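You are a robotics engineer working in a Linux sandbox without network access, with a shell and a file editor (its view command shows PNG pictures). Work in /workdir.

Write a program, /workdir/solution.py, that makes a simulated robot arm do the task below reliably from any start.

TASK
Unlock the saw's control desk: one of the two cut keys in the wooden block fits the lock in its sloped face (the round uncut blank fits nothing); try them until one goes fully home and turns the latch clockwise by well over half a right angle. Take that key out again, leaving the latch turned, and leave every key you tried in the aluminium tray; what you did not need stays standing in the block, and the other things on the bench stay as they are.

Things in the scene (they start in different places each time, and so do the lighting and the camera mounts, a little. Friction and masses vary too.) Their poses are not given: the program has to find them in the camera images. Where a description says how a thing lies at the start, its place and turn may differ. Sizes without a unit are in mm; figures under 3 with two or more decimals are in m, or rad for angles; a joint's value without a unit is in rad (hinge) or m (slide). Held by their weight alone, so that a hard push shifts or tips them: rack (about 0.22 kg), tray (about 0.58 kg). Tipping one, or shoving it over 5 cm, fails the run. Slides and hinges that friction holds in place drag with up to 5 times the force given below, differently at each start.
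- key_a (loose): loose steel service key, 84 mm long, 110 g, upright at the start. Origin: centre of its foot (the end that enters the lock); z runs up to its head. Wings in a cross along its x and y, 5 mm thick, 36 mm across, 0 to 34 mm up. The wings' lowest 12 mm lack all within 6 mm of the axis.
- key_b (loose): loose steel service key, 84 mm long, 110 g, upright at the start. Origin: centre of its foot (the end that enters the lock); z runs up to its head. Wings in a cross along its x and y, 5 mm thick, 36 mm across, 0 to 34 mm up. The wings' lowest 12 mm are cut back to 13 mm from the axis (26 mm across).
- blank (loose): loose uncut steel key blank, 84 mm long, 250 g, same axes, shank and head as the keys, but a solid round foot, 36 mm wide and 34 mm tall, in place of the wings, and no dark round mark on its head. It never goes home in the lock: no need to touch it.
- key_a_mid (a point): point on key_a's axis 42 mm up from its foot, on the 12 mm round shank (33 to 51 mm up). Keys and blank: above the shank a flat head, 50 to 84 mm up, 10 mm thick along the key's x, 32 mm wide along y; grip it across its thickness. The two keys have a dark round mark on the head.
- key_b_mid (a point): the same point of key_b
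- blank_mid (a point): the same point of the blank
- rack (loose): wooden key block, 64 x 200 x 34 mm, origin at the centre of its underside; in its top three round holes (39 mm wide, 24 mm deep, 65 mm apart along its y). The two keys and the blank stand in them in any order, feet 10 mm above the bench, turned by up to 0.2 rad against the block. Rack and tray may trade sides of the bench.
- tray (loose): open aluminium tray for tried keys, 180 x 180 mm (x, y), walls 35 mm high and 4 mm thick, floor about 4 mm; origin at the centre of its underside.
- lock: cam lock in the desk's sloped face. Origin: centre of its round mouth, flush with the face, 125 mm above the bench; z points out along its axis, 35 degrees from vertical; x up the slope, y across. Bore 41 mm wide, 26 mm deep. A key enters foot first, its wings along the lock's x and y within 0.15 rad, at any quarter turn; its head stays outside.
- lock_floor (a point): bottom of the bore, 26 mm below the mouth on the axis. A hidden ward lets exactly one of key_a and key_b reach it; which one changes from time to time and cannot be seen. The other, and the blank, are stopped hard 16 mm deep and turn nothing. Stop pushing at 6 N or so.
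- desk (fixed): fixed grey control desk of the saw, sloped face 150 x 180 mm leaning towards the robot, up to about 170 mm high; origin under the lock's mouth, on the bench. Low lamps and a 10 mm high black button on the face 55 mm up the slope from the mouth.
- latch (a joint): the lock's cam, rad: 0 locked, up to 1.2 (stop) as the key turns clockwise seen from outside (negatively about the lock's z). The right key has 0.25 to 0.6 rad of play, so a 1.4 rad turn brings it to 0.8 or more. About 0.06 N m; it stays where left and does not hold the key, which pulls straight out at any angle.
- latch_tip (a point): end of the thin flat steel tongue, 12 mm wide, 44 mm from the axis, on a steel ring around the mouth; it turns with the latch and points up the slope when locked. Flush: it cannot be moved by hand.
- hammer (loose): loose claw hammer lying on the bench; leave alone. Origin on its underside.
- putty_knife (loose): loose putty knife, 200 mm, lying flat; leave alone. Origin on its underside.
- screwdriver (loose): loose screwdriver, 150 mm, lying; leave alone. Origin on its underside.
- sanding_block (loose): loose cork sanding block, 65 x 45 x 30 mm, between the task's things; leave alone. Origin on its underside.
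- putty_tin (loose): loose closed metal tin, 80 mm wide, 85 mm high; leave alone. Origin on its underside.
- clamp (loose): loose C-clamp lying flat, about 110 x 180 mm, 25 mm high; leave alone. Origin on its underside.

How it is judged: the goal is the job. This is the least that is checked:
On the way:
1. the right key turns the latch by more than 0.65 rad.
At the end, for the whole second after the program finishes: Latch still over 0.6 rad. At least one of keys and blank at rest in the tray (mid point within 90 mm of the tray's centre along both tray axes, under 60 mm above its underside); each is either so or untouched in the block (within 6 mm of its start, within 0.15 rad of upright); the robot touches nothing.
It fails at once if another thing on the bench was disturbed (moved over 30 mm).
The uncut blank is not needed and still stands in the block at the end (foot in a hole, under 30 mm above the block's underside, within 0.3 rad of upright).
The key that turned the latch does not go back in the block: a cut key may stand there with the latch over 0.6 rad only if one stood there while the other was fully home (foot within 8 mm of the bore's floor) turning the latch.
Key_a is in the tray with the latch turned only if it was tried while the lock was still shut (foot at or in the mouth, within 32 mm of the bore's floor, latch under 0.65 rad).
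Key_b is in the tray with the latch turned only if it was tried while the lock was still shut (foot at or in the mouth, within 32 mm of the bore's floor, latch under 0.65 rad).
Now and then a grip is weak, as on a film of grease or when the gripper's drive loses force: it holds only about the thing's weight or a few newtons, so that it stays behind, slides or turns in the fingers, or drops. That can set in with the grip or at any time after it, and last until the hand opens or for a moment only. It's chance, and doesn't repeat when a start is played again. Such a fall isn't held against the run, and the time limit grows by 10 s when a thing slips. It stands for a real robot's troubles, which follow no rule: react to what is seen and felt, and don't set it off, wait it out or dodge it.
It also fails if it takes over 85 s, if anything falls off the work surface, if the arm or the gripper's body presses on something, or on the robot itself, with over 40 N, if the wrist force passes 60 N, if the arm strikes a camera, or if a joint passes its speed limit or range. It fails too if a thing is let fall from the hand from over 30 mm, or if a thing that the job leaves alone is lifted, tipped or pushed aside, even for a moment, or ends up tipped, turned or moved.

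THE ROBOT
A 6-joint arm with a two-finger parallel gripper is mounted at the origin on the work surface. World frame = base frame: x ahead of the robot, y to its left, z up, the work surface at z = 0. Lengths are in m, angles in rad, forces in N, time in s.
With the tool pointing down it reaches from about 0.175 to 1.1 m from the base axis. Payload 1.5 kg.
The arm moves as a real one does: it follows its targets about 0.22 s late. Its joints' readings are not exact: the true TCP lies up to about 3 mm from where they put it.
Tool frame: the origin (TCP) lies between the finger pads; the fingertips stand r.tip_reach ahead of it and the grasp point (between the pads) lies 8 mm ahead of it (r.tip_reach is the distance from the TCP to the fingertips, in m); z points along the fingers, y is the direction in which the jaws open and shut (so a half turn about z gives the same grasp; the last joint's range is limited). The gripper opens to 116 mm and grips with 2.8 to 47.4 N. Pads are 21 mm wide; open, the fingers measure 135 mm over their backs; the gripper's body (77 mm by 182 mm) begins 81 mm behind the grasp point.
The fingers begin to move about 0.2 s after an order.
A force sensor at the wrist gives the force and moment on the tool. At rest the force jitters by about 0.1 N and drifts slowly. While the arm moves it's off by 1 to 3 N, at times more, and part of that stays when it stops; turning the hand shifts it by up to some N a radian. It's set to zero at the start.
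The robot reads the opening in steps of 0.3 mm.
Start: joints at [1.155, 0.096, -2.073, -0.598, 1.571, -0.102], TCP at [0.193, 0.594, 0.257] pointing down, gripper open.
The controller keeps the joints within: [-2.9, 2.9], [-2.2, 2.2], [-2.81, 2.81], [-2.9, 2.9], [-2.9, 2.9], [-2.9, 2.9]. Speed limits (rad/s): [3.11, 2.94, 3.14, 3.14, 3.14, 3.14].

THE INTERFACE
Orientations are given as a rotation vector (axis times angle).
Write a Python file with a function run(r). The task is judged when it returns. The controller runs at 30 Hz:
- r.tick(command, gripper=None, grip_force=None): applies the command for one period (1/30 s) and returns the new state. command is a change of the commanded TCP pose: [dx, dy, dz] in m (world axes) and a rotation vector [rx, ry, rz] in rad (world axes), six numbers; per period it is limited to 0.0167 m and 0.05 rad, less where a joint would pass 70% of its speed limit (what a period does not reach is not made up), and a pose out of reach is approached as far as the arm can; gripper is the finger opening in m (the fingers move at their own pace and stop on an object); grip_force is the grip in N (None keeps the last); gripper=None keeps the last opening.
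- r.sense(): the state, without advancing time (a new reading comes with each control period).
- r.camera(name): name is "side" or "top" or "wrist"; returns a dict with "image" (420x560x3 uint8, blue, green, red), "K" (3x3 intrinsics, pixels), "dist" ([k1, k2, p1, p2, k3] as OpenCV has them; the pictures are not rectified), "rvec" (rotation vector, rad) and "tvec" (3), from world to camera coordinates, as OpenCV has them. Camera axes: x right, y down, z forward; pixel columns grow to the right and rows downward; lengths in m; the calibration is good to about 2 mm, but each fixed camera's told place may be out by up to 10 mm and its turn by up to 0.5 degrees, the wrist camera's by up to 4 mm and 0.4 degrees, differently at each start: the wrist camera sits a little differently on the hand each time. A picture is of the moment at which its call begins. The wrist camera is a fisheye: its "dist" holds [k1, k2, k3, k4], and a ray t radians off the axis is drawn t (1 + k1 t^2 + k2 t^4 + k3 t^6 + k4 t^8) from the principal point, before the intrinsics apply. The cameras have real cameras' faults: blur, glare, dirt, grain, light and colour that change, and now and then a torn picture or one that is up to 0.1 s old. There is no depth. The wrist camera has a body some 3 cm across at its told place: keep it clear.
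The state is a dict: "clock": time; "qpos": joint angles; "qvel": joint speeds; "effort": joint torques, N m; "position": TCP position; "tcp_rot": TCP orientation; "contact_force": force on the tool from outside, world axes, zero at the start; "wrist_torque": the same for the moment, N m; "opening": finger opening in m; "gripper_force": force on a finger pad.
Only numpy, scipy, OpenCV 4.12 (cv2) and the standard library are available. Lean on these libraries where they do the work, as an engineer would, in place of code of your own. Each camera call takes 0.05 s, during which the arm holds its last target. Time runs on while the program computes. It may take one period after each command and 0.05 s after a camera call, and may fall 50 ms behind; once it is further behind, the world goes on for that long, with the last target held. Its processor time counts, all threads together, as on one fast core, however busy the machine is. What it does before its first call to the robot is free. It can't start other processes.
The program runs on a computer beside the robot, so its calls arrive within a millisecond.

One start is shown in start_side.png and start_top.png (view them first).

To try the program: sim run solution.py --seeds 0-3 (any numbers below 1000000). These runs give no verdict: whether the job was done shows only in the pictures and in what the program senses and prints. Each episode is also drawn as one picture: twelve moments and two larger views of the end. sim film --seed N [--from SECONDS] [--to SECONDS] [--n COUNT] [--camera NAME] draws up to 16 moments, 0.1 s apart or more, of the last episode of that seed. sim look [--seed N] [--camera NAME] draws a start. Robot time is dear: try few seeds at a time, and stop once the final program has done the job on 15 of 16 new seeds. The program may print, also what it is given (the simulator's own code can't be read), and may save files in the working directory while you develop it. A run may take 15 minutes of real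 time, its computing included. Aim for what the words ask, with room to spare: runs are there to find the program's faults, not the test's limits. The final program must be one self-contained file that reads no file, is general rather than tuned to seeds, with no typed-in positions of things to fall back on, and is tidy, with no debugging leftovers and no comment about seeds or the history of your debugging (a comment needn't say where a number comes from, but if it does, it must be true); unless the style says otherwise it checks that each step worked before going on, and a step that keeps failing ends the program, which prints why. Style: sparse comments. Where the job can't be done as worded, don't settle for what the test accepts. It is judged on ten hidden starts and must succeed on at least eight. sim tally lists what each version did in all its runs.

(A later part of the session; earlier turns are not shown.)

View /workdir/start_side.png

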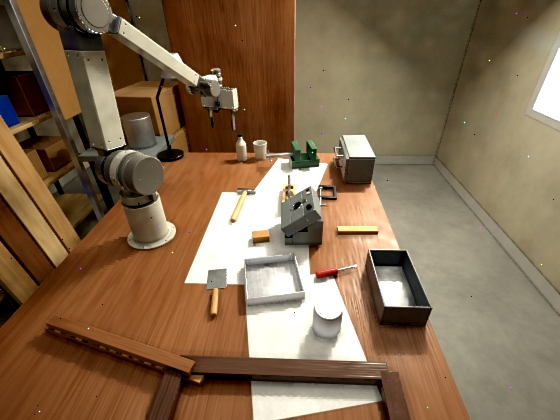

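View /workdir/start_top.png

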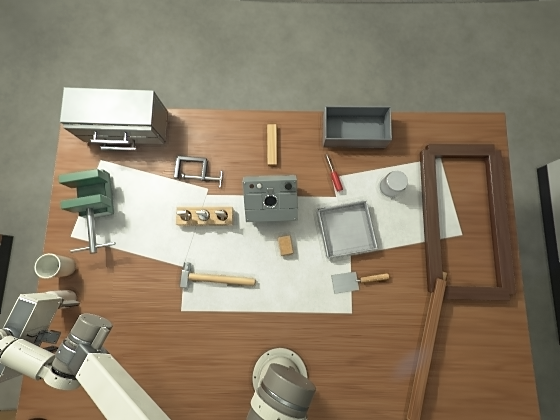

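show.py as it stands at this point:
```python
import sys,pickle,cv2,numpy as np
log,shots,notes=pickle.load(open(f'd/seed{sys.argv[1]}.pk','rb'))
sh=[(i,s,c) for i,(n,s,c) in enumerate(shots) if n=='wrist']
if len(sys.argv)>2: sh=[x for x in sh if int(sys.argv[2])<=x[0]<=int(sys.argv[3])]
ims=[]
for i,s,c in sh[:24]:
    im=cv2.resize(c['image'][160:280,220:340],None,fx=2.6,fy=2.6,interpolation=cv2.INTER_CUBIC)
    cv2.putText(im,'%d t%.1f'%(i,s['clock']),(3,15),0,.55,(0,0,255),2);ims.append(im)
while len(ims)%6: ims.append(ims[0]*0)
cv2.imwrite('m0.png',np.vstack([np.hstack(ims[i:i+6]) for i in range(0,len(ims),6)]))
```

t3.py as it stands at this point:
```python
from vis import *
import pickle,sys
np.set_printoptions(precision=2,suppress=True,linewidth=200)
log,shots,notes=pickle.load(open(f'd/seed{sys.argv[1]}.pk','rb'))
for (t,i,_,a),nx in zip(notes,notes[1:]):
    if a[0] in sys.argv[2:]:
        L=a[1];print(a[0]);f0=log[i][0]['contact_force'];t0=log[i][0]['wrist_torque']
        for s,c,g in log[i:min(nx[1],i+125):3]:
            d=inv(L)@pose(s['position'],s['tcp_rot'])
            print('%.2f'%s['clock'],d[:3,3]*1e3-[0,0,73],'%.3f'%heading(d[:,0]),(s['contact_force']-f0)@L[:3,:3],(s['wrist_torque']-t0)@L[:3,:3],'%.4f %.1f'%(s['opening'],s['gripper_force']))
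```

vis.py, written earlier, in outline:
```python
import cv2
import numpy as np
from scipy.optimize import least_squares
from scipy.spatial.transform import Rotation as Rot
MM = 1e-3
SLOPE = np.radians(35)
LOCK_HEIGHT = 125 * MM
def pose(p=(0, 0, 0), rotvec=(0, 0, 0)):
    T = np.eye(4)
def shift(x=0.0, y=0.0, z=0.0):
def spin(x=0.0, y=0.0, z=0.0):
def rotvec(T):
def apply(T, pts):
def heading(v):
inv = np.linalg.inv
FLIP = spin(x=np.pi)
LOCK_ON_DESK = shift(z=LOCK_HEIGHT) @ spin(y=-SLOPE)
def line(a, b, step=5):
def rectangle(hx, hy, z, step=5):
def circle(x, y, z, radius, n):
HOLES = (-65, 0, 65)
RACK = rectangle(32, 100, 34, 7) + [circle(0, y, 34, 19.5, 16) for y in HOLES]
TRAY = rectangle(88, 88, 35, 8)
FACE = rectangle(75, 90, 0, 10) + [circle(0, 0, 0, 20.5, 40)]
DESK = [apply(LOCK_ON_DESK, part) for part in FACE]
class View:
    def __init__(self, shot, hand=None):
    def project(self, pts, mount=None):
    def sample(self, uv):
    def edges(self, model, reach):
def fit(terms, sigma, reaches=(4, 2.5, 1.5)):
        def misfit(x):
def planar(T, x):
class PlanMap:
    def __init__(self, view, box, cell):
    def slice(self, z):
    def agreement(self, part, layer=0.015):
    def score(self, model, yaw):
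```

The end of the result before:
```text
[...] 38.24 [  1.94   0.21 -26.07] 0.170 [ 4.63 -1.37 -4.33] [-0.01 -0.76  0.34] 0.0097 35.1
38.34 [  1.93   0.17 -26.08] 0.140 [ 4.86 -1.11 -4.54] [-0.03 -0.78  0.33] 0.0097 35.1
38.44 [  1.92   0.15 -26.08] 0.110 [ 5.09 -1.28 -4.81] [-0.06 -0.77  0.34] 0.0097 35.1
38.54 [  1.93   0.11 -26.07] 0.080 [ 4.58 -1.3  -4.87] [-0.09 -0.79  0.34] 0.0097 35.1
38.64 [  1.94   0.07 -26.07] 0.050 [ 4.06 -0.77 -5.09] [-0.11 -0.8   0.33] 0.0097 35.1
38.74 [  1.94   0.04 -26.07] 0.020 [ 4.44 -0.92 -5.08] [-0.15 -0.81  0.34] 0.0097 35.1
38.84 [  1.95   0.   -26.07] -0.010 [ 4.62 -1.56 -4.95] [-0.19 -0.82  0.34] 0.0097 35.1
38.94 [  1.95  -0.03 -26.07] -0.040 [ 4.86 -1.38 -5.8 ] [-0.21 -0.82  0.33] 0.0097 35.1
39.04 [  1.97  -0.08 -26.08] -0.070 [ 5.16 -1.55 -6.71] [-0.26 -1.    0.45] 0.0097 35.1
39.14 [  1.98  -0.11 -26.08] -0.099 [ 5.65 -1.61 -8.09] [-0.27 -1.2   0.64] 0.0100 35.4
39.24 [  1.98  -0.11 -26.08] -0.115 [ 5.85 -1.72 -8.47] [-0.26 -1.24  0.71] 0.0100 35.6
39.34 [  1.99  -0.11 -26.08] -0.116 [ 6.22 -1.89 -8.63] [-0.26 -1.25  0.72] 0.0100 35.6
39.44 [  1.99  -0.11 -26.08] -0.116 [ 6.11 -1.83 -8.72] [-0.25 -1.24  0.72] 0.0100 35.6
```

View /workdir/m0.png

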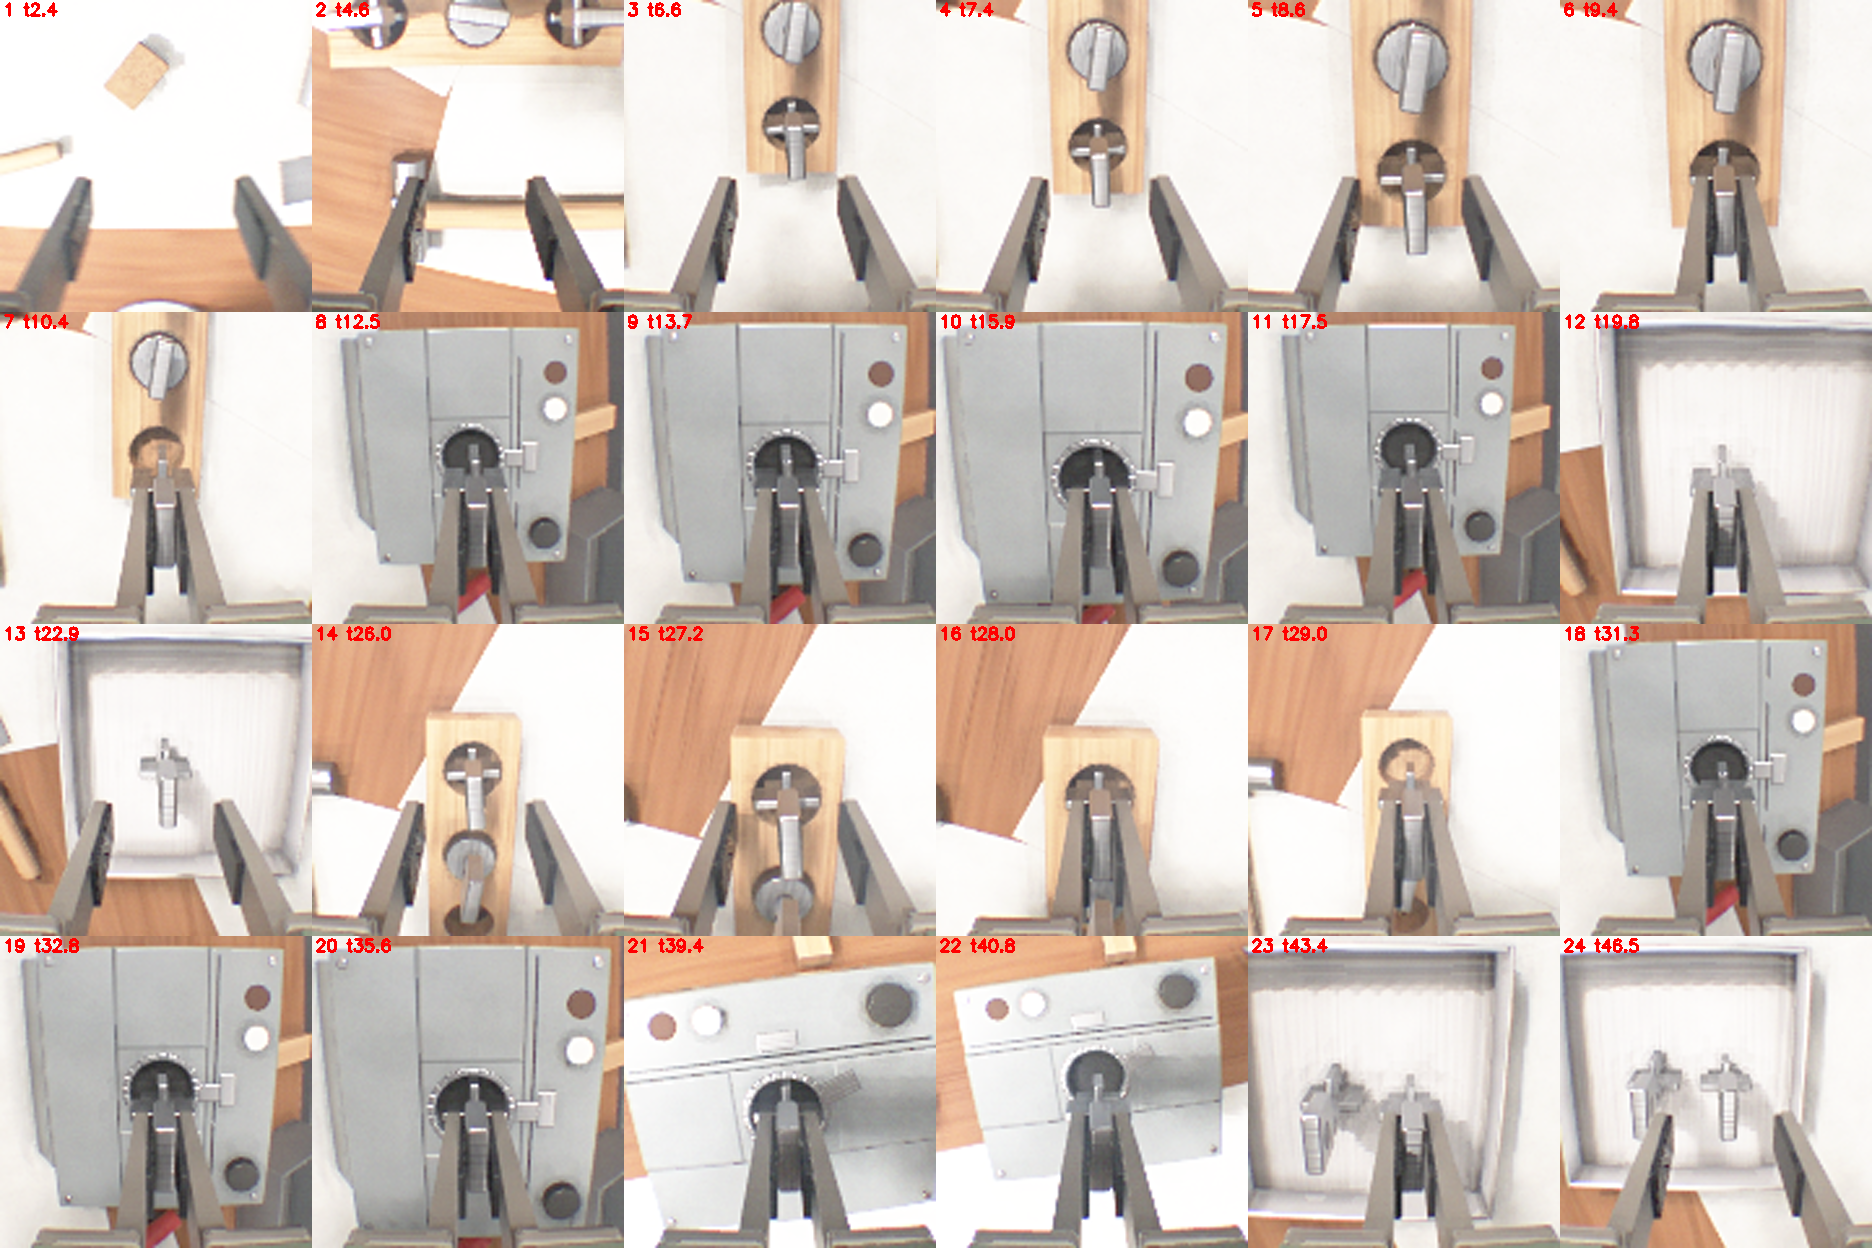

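```bash
cd /workdir; python3 show.py 2; python3 t3.py 2 push | head -30; cat > t4.py <<'E'
from vis import *
import pickle,sys
np.set_printoptions(precision=4,suppress=True,linewidth=200)
ims=[]
for seed in (0,1,2):
  log,shots,notes=pickle.load(open(f'd/seed{seed}.pk','rb'))
  _,x,rack,desk,tray=notes[0][3];L=notes[1][3][1]
  g=np.stack(np.meshgrid(np.arange(90,-100,-.5),np.arange(100,-100,-.5),[0],indexing='ij'),-1)[:,:,0]*MM
  row=[]
  for i,T in ((1,desk@LOCK_ON_DESK),(8,L),(9,L),(len(shots)-1,L)):
    n,s,c=shots[i];v=View(c,1);v.mount=pose(x[6:9],x[9:12])
    im=v.sample(v.project(apply(T,g))).astype(np.uint8)
    for p in np.vstack(FACE)[:,0]: cv2.circle(im,(int((100-p[1]*1e3)/.5),int((90-p[0]*1e3)/.5)),1,(0,0,255),-1)
    row.append(im)
  ims.append(np.hstack(row))
cv2.imwrite('m1.png',np.vstack(ims))
E
python3 t4.py
```

View /workdir/m0.png

View /workdir/m1.png

```text
push
14.02 [-0.07  1.19  5.67] 1.574 [0. 0. 0.] [0. 0. 0.] 0.0097 34.9
14.12 [0.02 1.04 5.69] 1.574 [ 0.35  0.49 -0.07] [ 0.01 -0.02  0.  ] 0.0097 34.9
14.22 [-0.32  0.22  5.06] 1.573 [-0.15  0.28  0.07] [-0.01 -0.    0.01] 0.0097 34.9
14.32 [-0.74 -0.46  3.71] 1.573 [ 0.23  0.81 -0.16] [0.   0.01 0.01] 0.0097 34.9
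14.42 [-0.38 -0.88  2.22] 1.572 [ 0.34  0.33 -0.18] [ 0.01 -0.   -0.  ] 0.0097 34.9
14.52 [-0.18 -1.07  0.73] 1.572 [-0.22  0.17 -0.22] [ 0.   -0.   -0.01] 0.0097 34.9
14.62 [-0.18 -1.16 -0.74] 1.572 [0.09 0.71 0.5 ] [ 0.   -0.01  0.01] 0.0097 34.9
14.72 [-0.18 -1.17 -2.21] 1.572 [ 0.33  0.52 -0.12] [-0.   -0.    0.01] 0.0097 34.9
14.82 [-0.16 -1.18 -3.68] 1.572 [-0.32  0.28  0.08] [ 0.   -0.01  0.  ] 0.0097 34.9
14.92 [-0.14 -1.16 -5.17] 1.572 [-0.43  0.24  0.44] [ 0.02 -0.01  0.  ] 0.0097 34.9
15.02 [-0.12 -1.16 -6.65] 1.572 [-0.14  0.06  0.45] [0.01 0.   0.01] 0.0097 34.9
15.12 [-0.12 -1.14 -8.15] 1.572 [-0.18  0.49  0.7 ] [-0.01 -0.    0.01] 0.0097 34.9
15.22 [-0.11 -1.15 -9.64] 1.572 [-0.06  0.61 -0.18] [-0.01 -0.01  0.  ] 0.0097 34.9
15.32 [ -0.12  -1.14 -11.15] 1.572 [0.08 0.37 0.69] [ 0.   -0.01  0.01] 0.0097 34.9
15.42 [ -0.09  -1.14 -12.61] 1.572 [-0.39  0.12  3.61] [-0.02  0.15  0.01] 0.0097 34.9
15.52 [  0.65  -1.09 -13.13] 1.572 [-3.41 -0.09 17.21] [0.01 0.6  0.02] 0.0097 34.9
15.62 [  0.97  -1.07 -13.37] 1.572 [-5.85 -0.22 26.82] [-0.03  1.04  0.03] 0.0097 34.9
15.72 [  0.98  -1.07 -13.51] 1.572 [-6.7  -0.39 30.33] [-0.05  1.2   0.03] 0.0097 34.9
15.82 [  0.98  -1.07 -13.58] 1.572 [-7.31 -0.28 31.81] [-0.05  1.3   0.03] 0.0097 34.9
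15.97 [  0.99  -1.07 -13.61] 1.572 [-7.48 -0.53 31.93] [-0.06  1.32  0.03] 0.0097 34.9
16.07 [  0.99  -1.07 -13.61] 1.572 [-7.55 -0.35 32.25] [-0.06  1.31  0.03] 0.0097 34.9
16.17 [  0.99  -1.07 -13.61] 1.572 [-7.53 -0.41 32.19] [-0.07  1.32  0.03] 0.0097 34.9
push
33.32 [-0.09  1.15  5.66] 1.574 [0. 0. 0.] [0. 0. 0.] 0.0097 34.8
33.42 [-0.    1.19  5.7 ] 1.574 [ 0.51 -0.28  0.2 ] [ 0.    0.01 -0.01] 0.0097 34.8
33.52 [-0.34  0.45  5.09] 1.574 [ 0.34 -0.48  0.45] [-0.01 -0.01  0.01] 0.0097 34.8
33.62 [-0.76 -0.27  3.72] 1.573 [ 0.21 -0.3   0.26] [-0.01  0.01  0.01] 0.0097 34.8
33.72 [-0.38 -0.73  2.23] 1.572 [ 0.16 -0.66  0.23] [-0.01  0.01 -0.  ] 0.0097 34.8
33.82 [-0.18 -0.97  0.74] 1.572 [ 0.15 -0.2   0.2 ] [-0.  0. -0.] 0.0097 34.8
```

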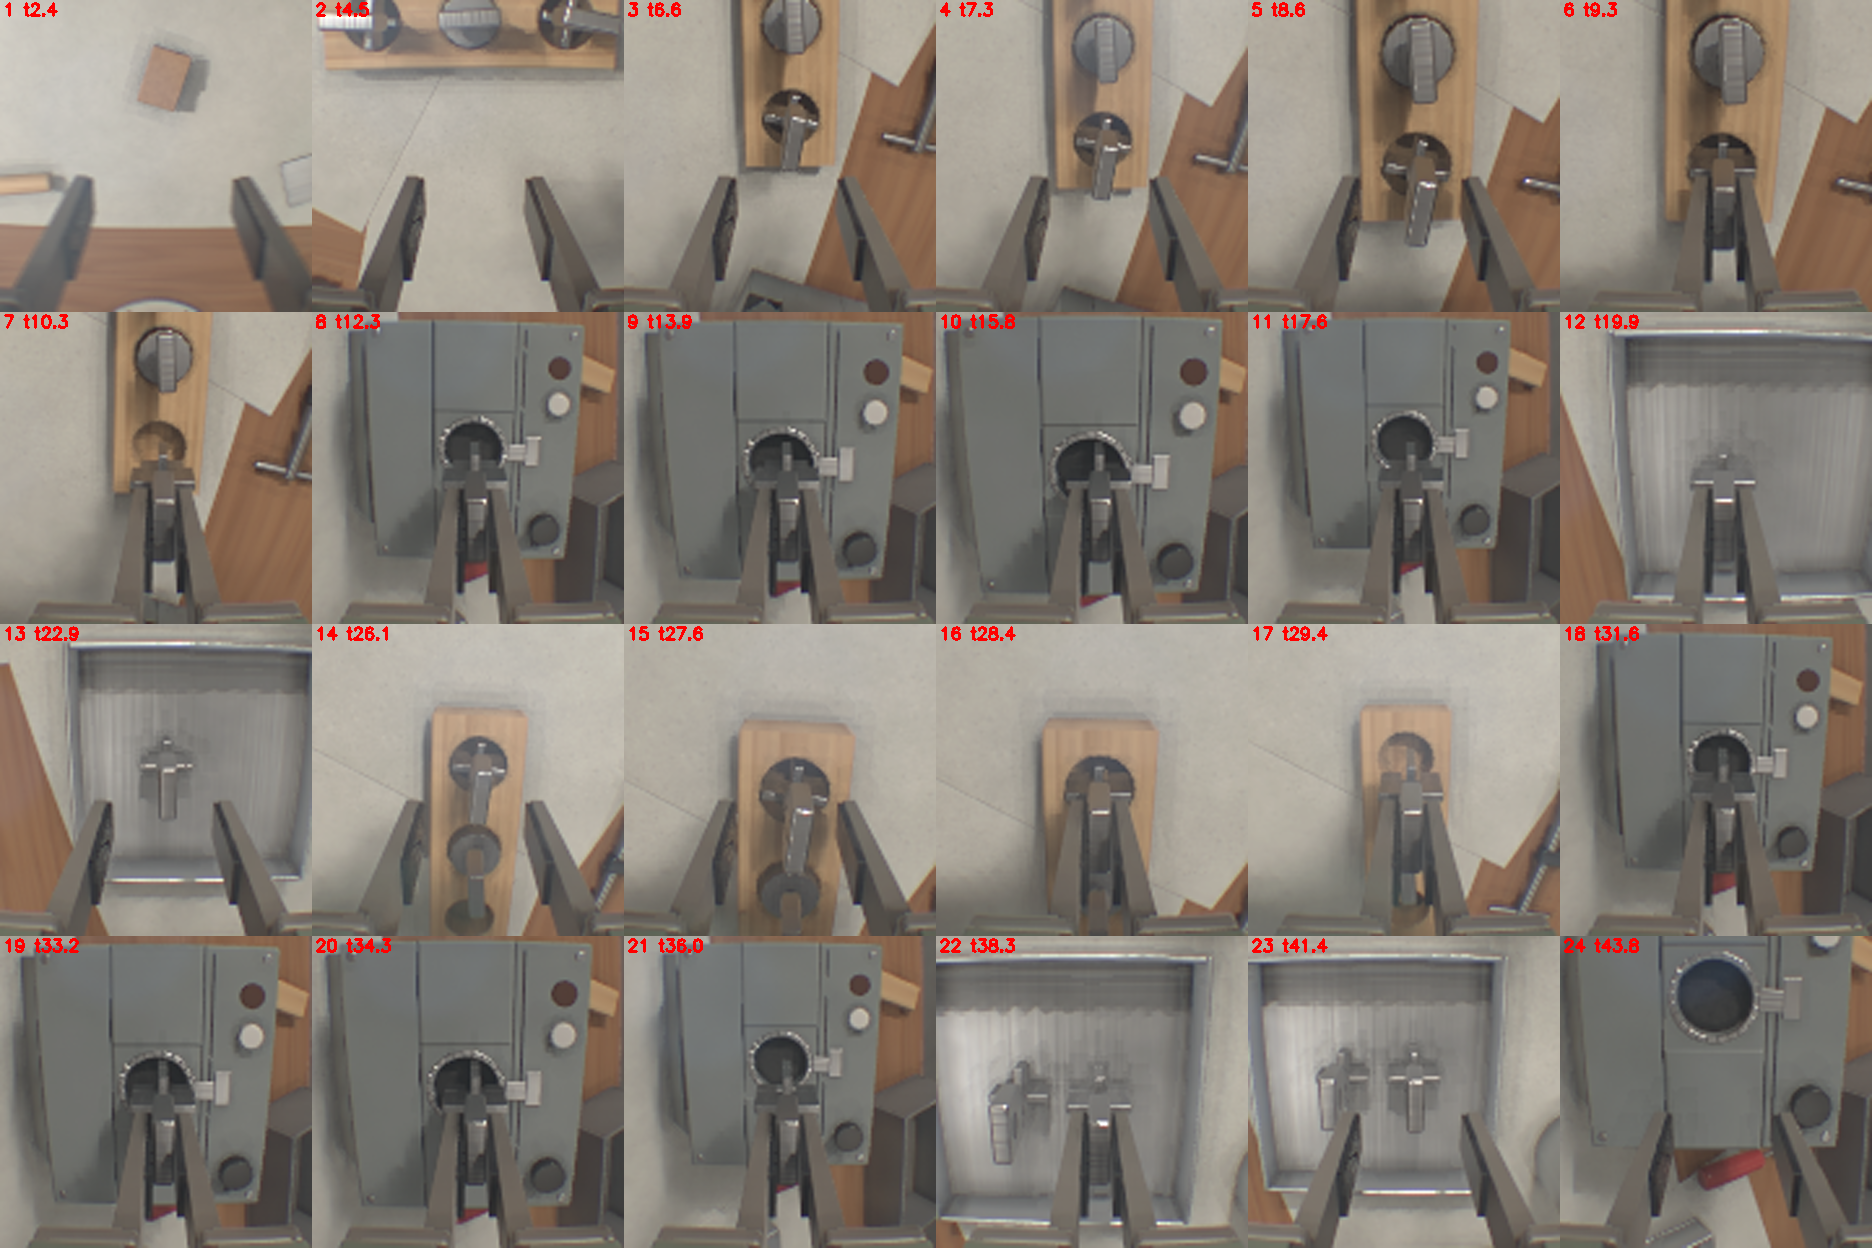

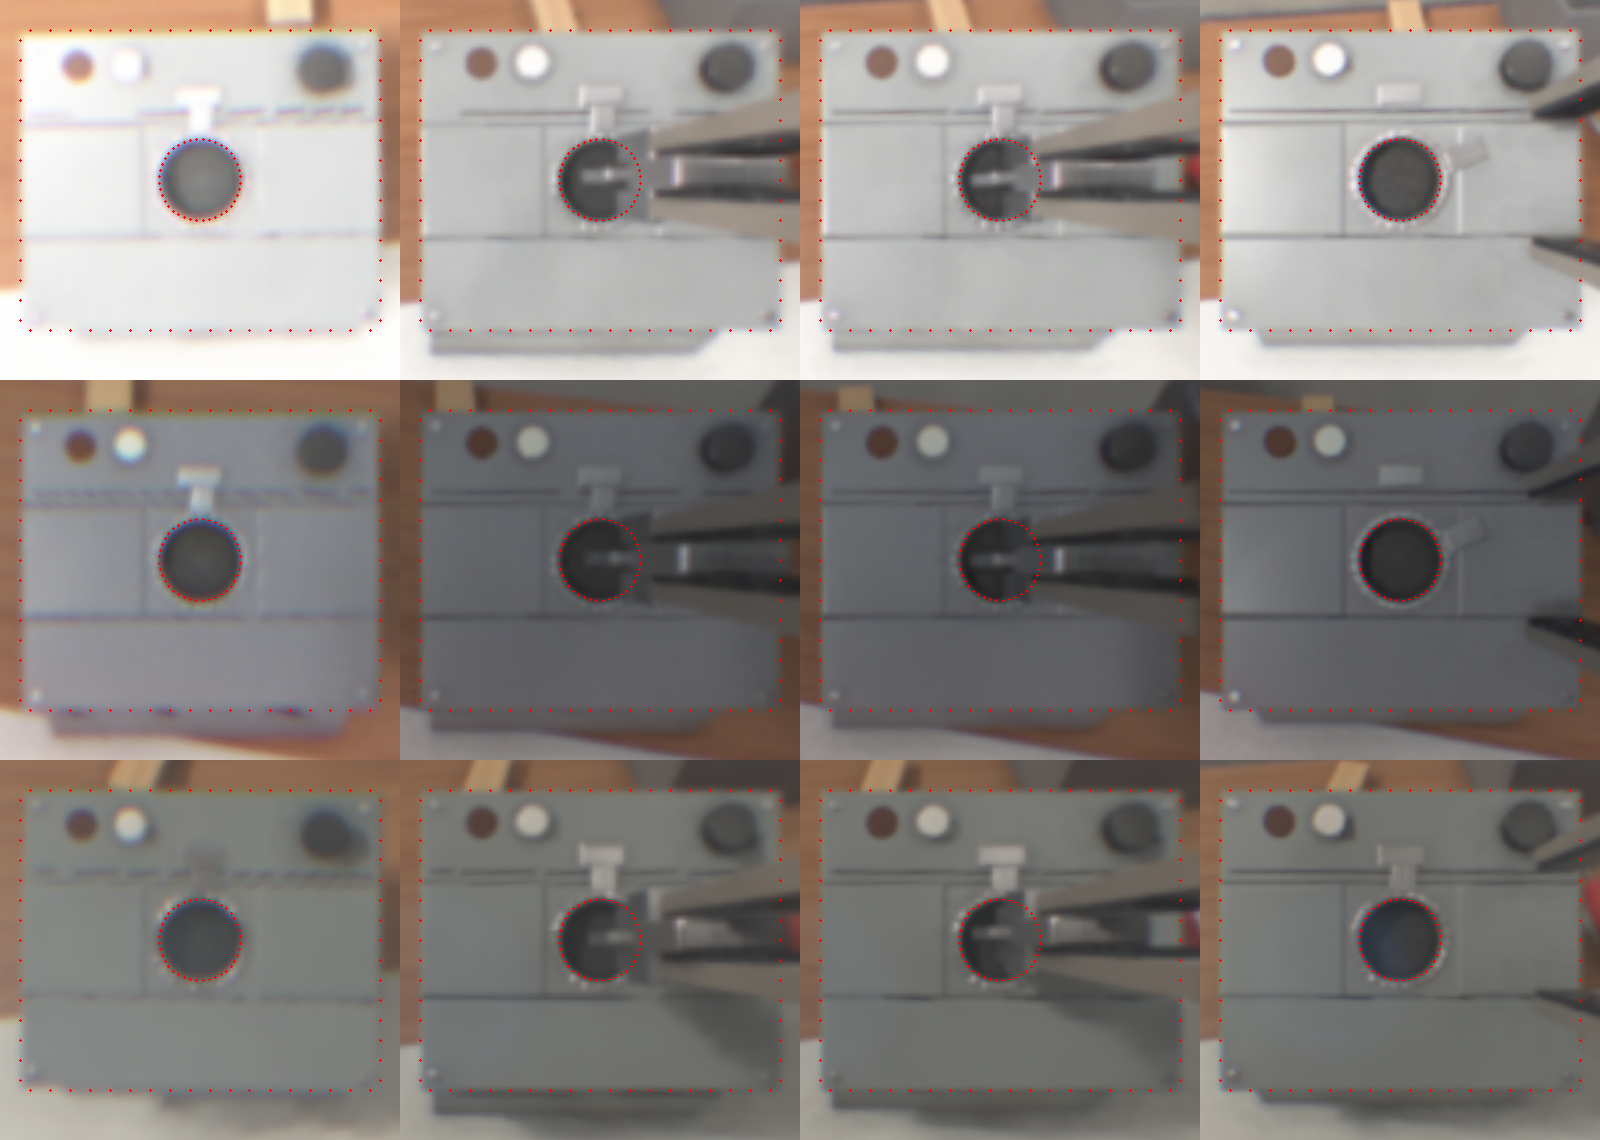

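```bash
cd /workdir; cat > t5.py <<'E'
from vis import *
import pickle,sys
np.set_printoptions(precision=4,suppress=True,linewidth=200)
ims=[]
for seed in (0,1,2):
  log,shots,notes=pickle.load(open(f'd/seed{seed}.pk','rb'))
  row=[]
  for i in (1,2,3,8,9):
    n,s,c=shots[i];H=pose(s['position'],s['tcp_rot']);v=View(c,H);print(i,inv(v.told@H)[:3,3],rotvec(v.told@H),s['qvel'],s['opening'])
  for i in (3,12):
    n,s,c=shots[i];H=pose(s['position'],s['tcp_rot']);v=View(c,H)
    im=cv2.resize(c['image'][215:295,225:340],None,fx=7,fy=7,interpolation=cv2.INTER_CUBIC);o=s['opening']*500
    im=(255*(im/im.max())**.7).astype(np.uint8)
    for sg in (-1,1):
      m=np.vstack([line((10.5,sg*o,19),(10.5,sg*o,-25),4),line((-10.5,sg*o,19),(-10.5,sg*o,-25),4),line((10.5,sg*o,19),(-10.5,sg*o,19),3)])
      for p in v.project(apply(H,m[:,0])): cv2.circle(im,(int((p[0]-225+.5)*7),int((p[1]-215+.5)*7)),1,(0,0,255),-1)
    row.append(im)
  ims.append(np.hstack(row))
cv2.imwrite('m1.png',np.vstack(ims))
E
python3 t5.py
```

View /workdir/m1.png

```text
1 [ 0.0823 -0.0021 -0.1607] [ 0.2198  0.2183 -1.5602] [-0.012   0.007   0.0069 -0.0034 -0.0009 -0.0012] 0.069384
2 [ 0.0823 -0.0021 -0.1607] [ 0.2198  0.2183 -1.5602] [ 0.0109  0.0137  0.0033 -0.0038  0.0011  0.005 ] 0.04998
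3 [ 0.0823 -0.0021 -0.1607] [ 0.2198  0.2183 -1.5602] [-0.012   0.001   0.0026  0.0055  0.0025 -0.016 ] 0.04998
8 [ 0.0823 -0.0021 -0.1607] [ 0.2198  0.2183 -1.5602] [-0.0083  0.0109 -0.0017 -0.0099  0.0026 -0.0011] 0.009701999999999999
9 [ 0.0823 -0.0021 -0.1607] [ 0.2198  0.2183 -1.5602] [-0.0024  0.0098 -0.0006 -0.0104  0.0049 -0.0028] 0.009701999999999999
1 [ 0.0823 -0.0021 -0.1607] [ 0.2198  0.2183 -1.5602] [-0.0137  0.014   0.0039 -0.0062  0.001  -0.0025] 0.069384
2 [ 0.0823 -0.0021 -0.1607] [ 0.2198  0.2183 -1.5602] [-0.0065  0.015   0.0071 -0.0214  0.0019 -0.0104] 0.04998
3 [ 0.0823 -0.0021 -0.1607] [ 0.2198  0.2183 -1.5602] [-0.0015  0.0136  0.0169  0.0413 -0.0025 -0.1498] 0.04998
8 [ 0.0823 -0.0021 -0.1607] [ 0.2198  0.2183 -1.5602] [ 0.0079  0.0106 -0.0008 -0.0109 -0.0023  0.0026] 0.009701999999999999
9 [ 0.0823 -0.0021 -0.1607] [ 0.2198  0.2183 -1.5602] [-0.0007 -0.0007  0.0008 -0.0007  0.0011 -0.0008] 0.009701999999999999
1 [ 0.0823 -0.0021 -0.1607] [ 0.2198  0.2183 -1.5602] [-0.0153  0.0069  0.0049 -0.0045 -0.003  -0.0054] 0.069384
2 [ 0.0823 -0.0021 -0.1607] [ 0.2198  0.2183 -1.5602] [ 0.012   0.0117  0.0069 -0.0033 -0.0013  0.0015] 0.04998
3 [ 0.0823 -0.0021 -0.1607] [ 0.2198  0.2183 -1.5602] [-0.0095  0.0027  0.005   0.0101  0.003  -0.0121] 0.04998
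8 [ 0.0823 -0.0021 -0.1607] [ 0.2198  0.2183 -1.5602] [-0.0072  0.0105 -0.0078 -0.0087  0.0011 -0.0011] 0.009701999999999999
9 [ 0.0823 -0.0021 -0.1607] [ 0.2198  0.2183 -1.5602] [-0.0014 -0.001  -0.0011 -0.0021  0.0011 -0.0107] 0.009701999999999999
```

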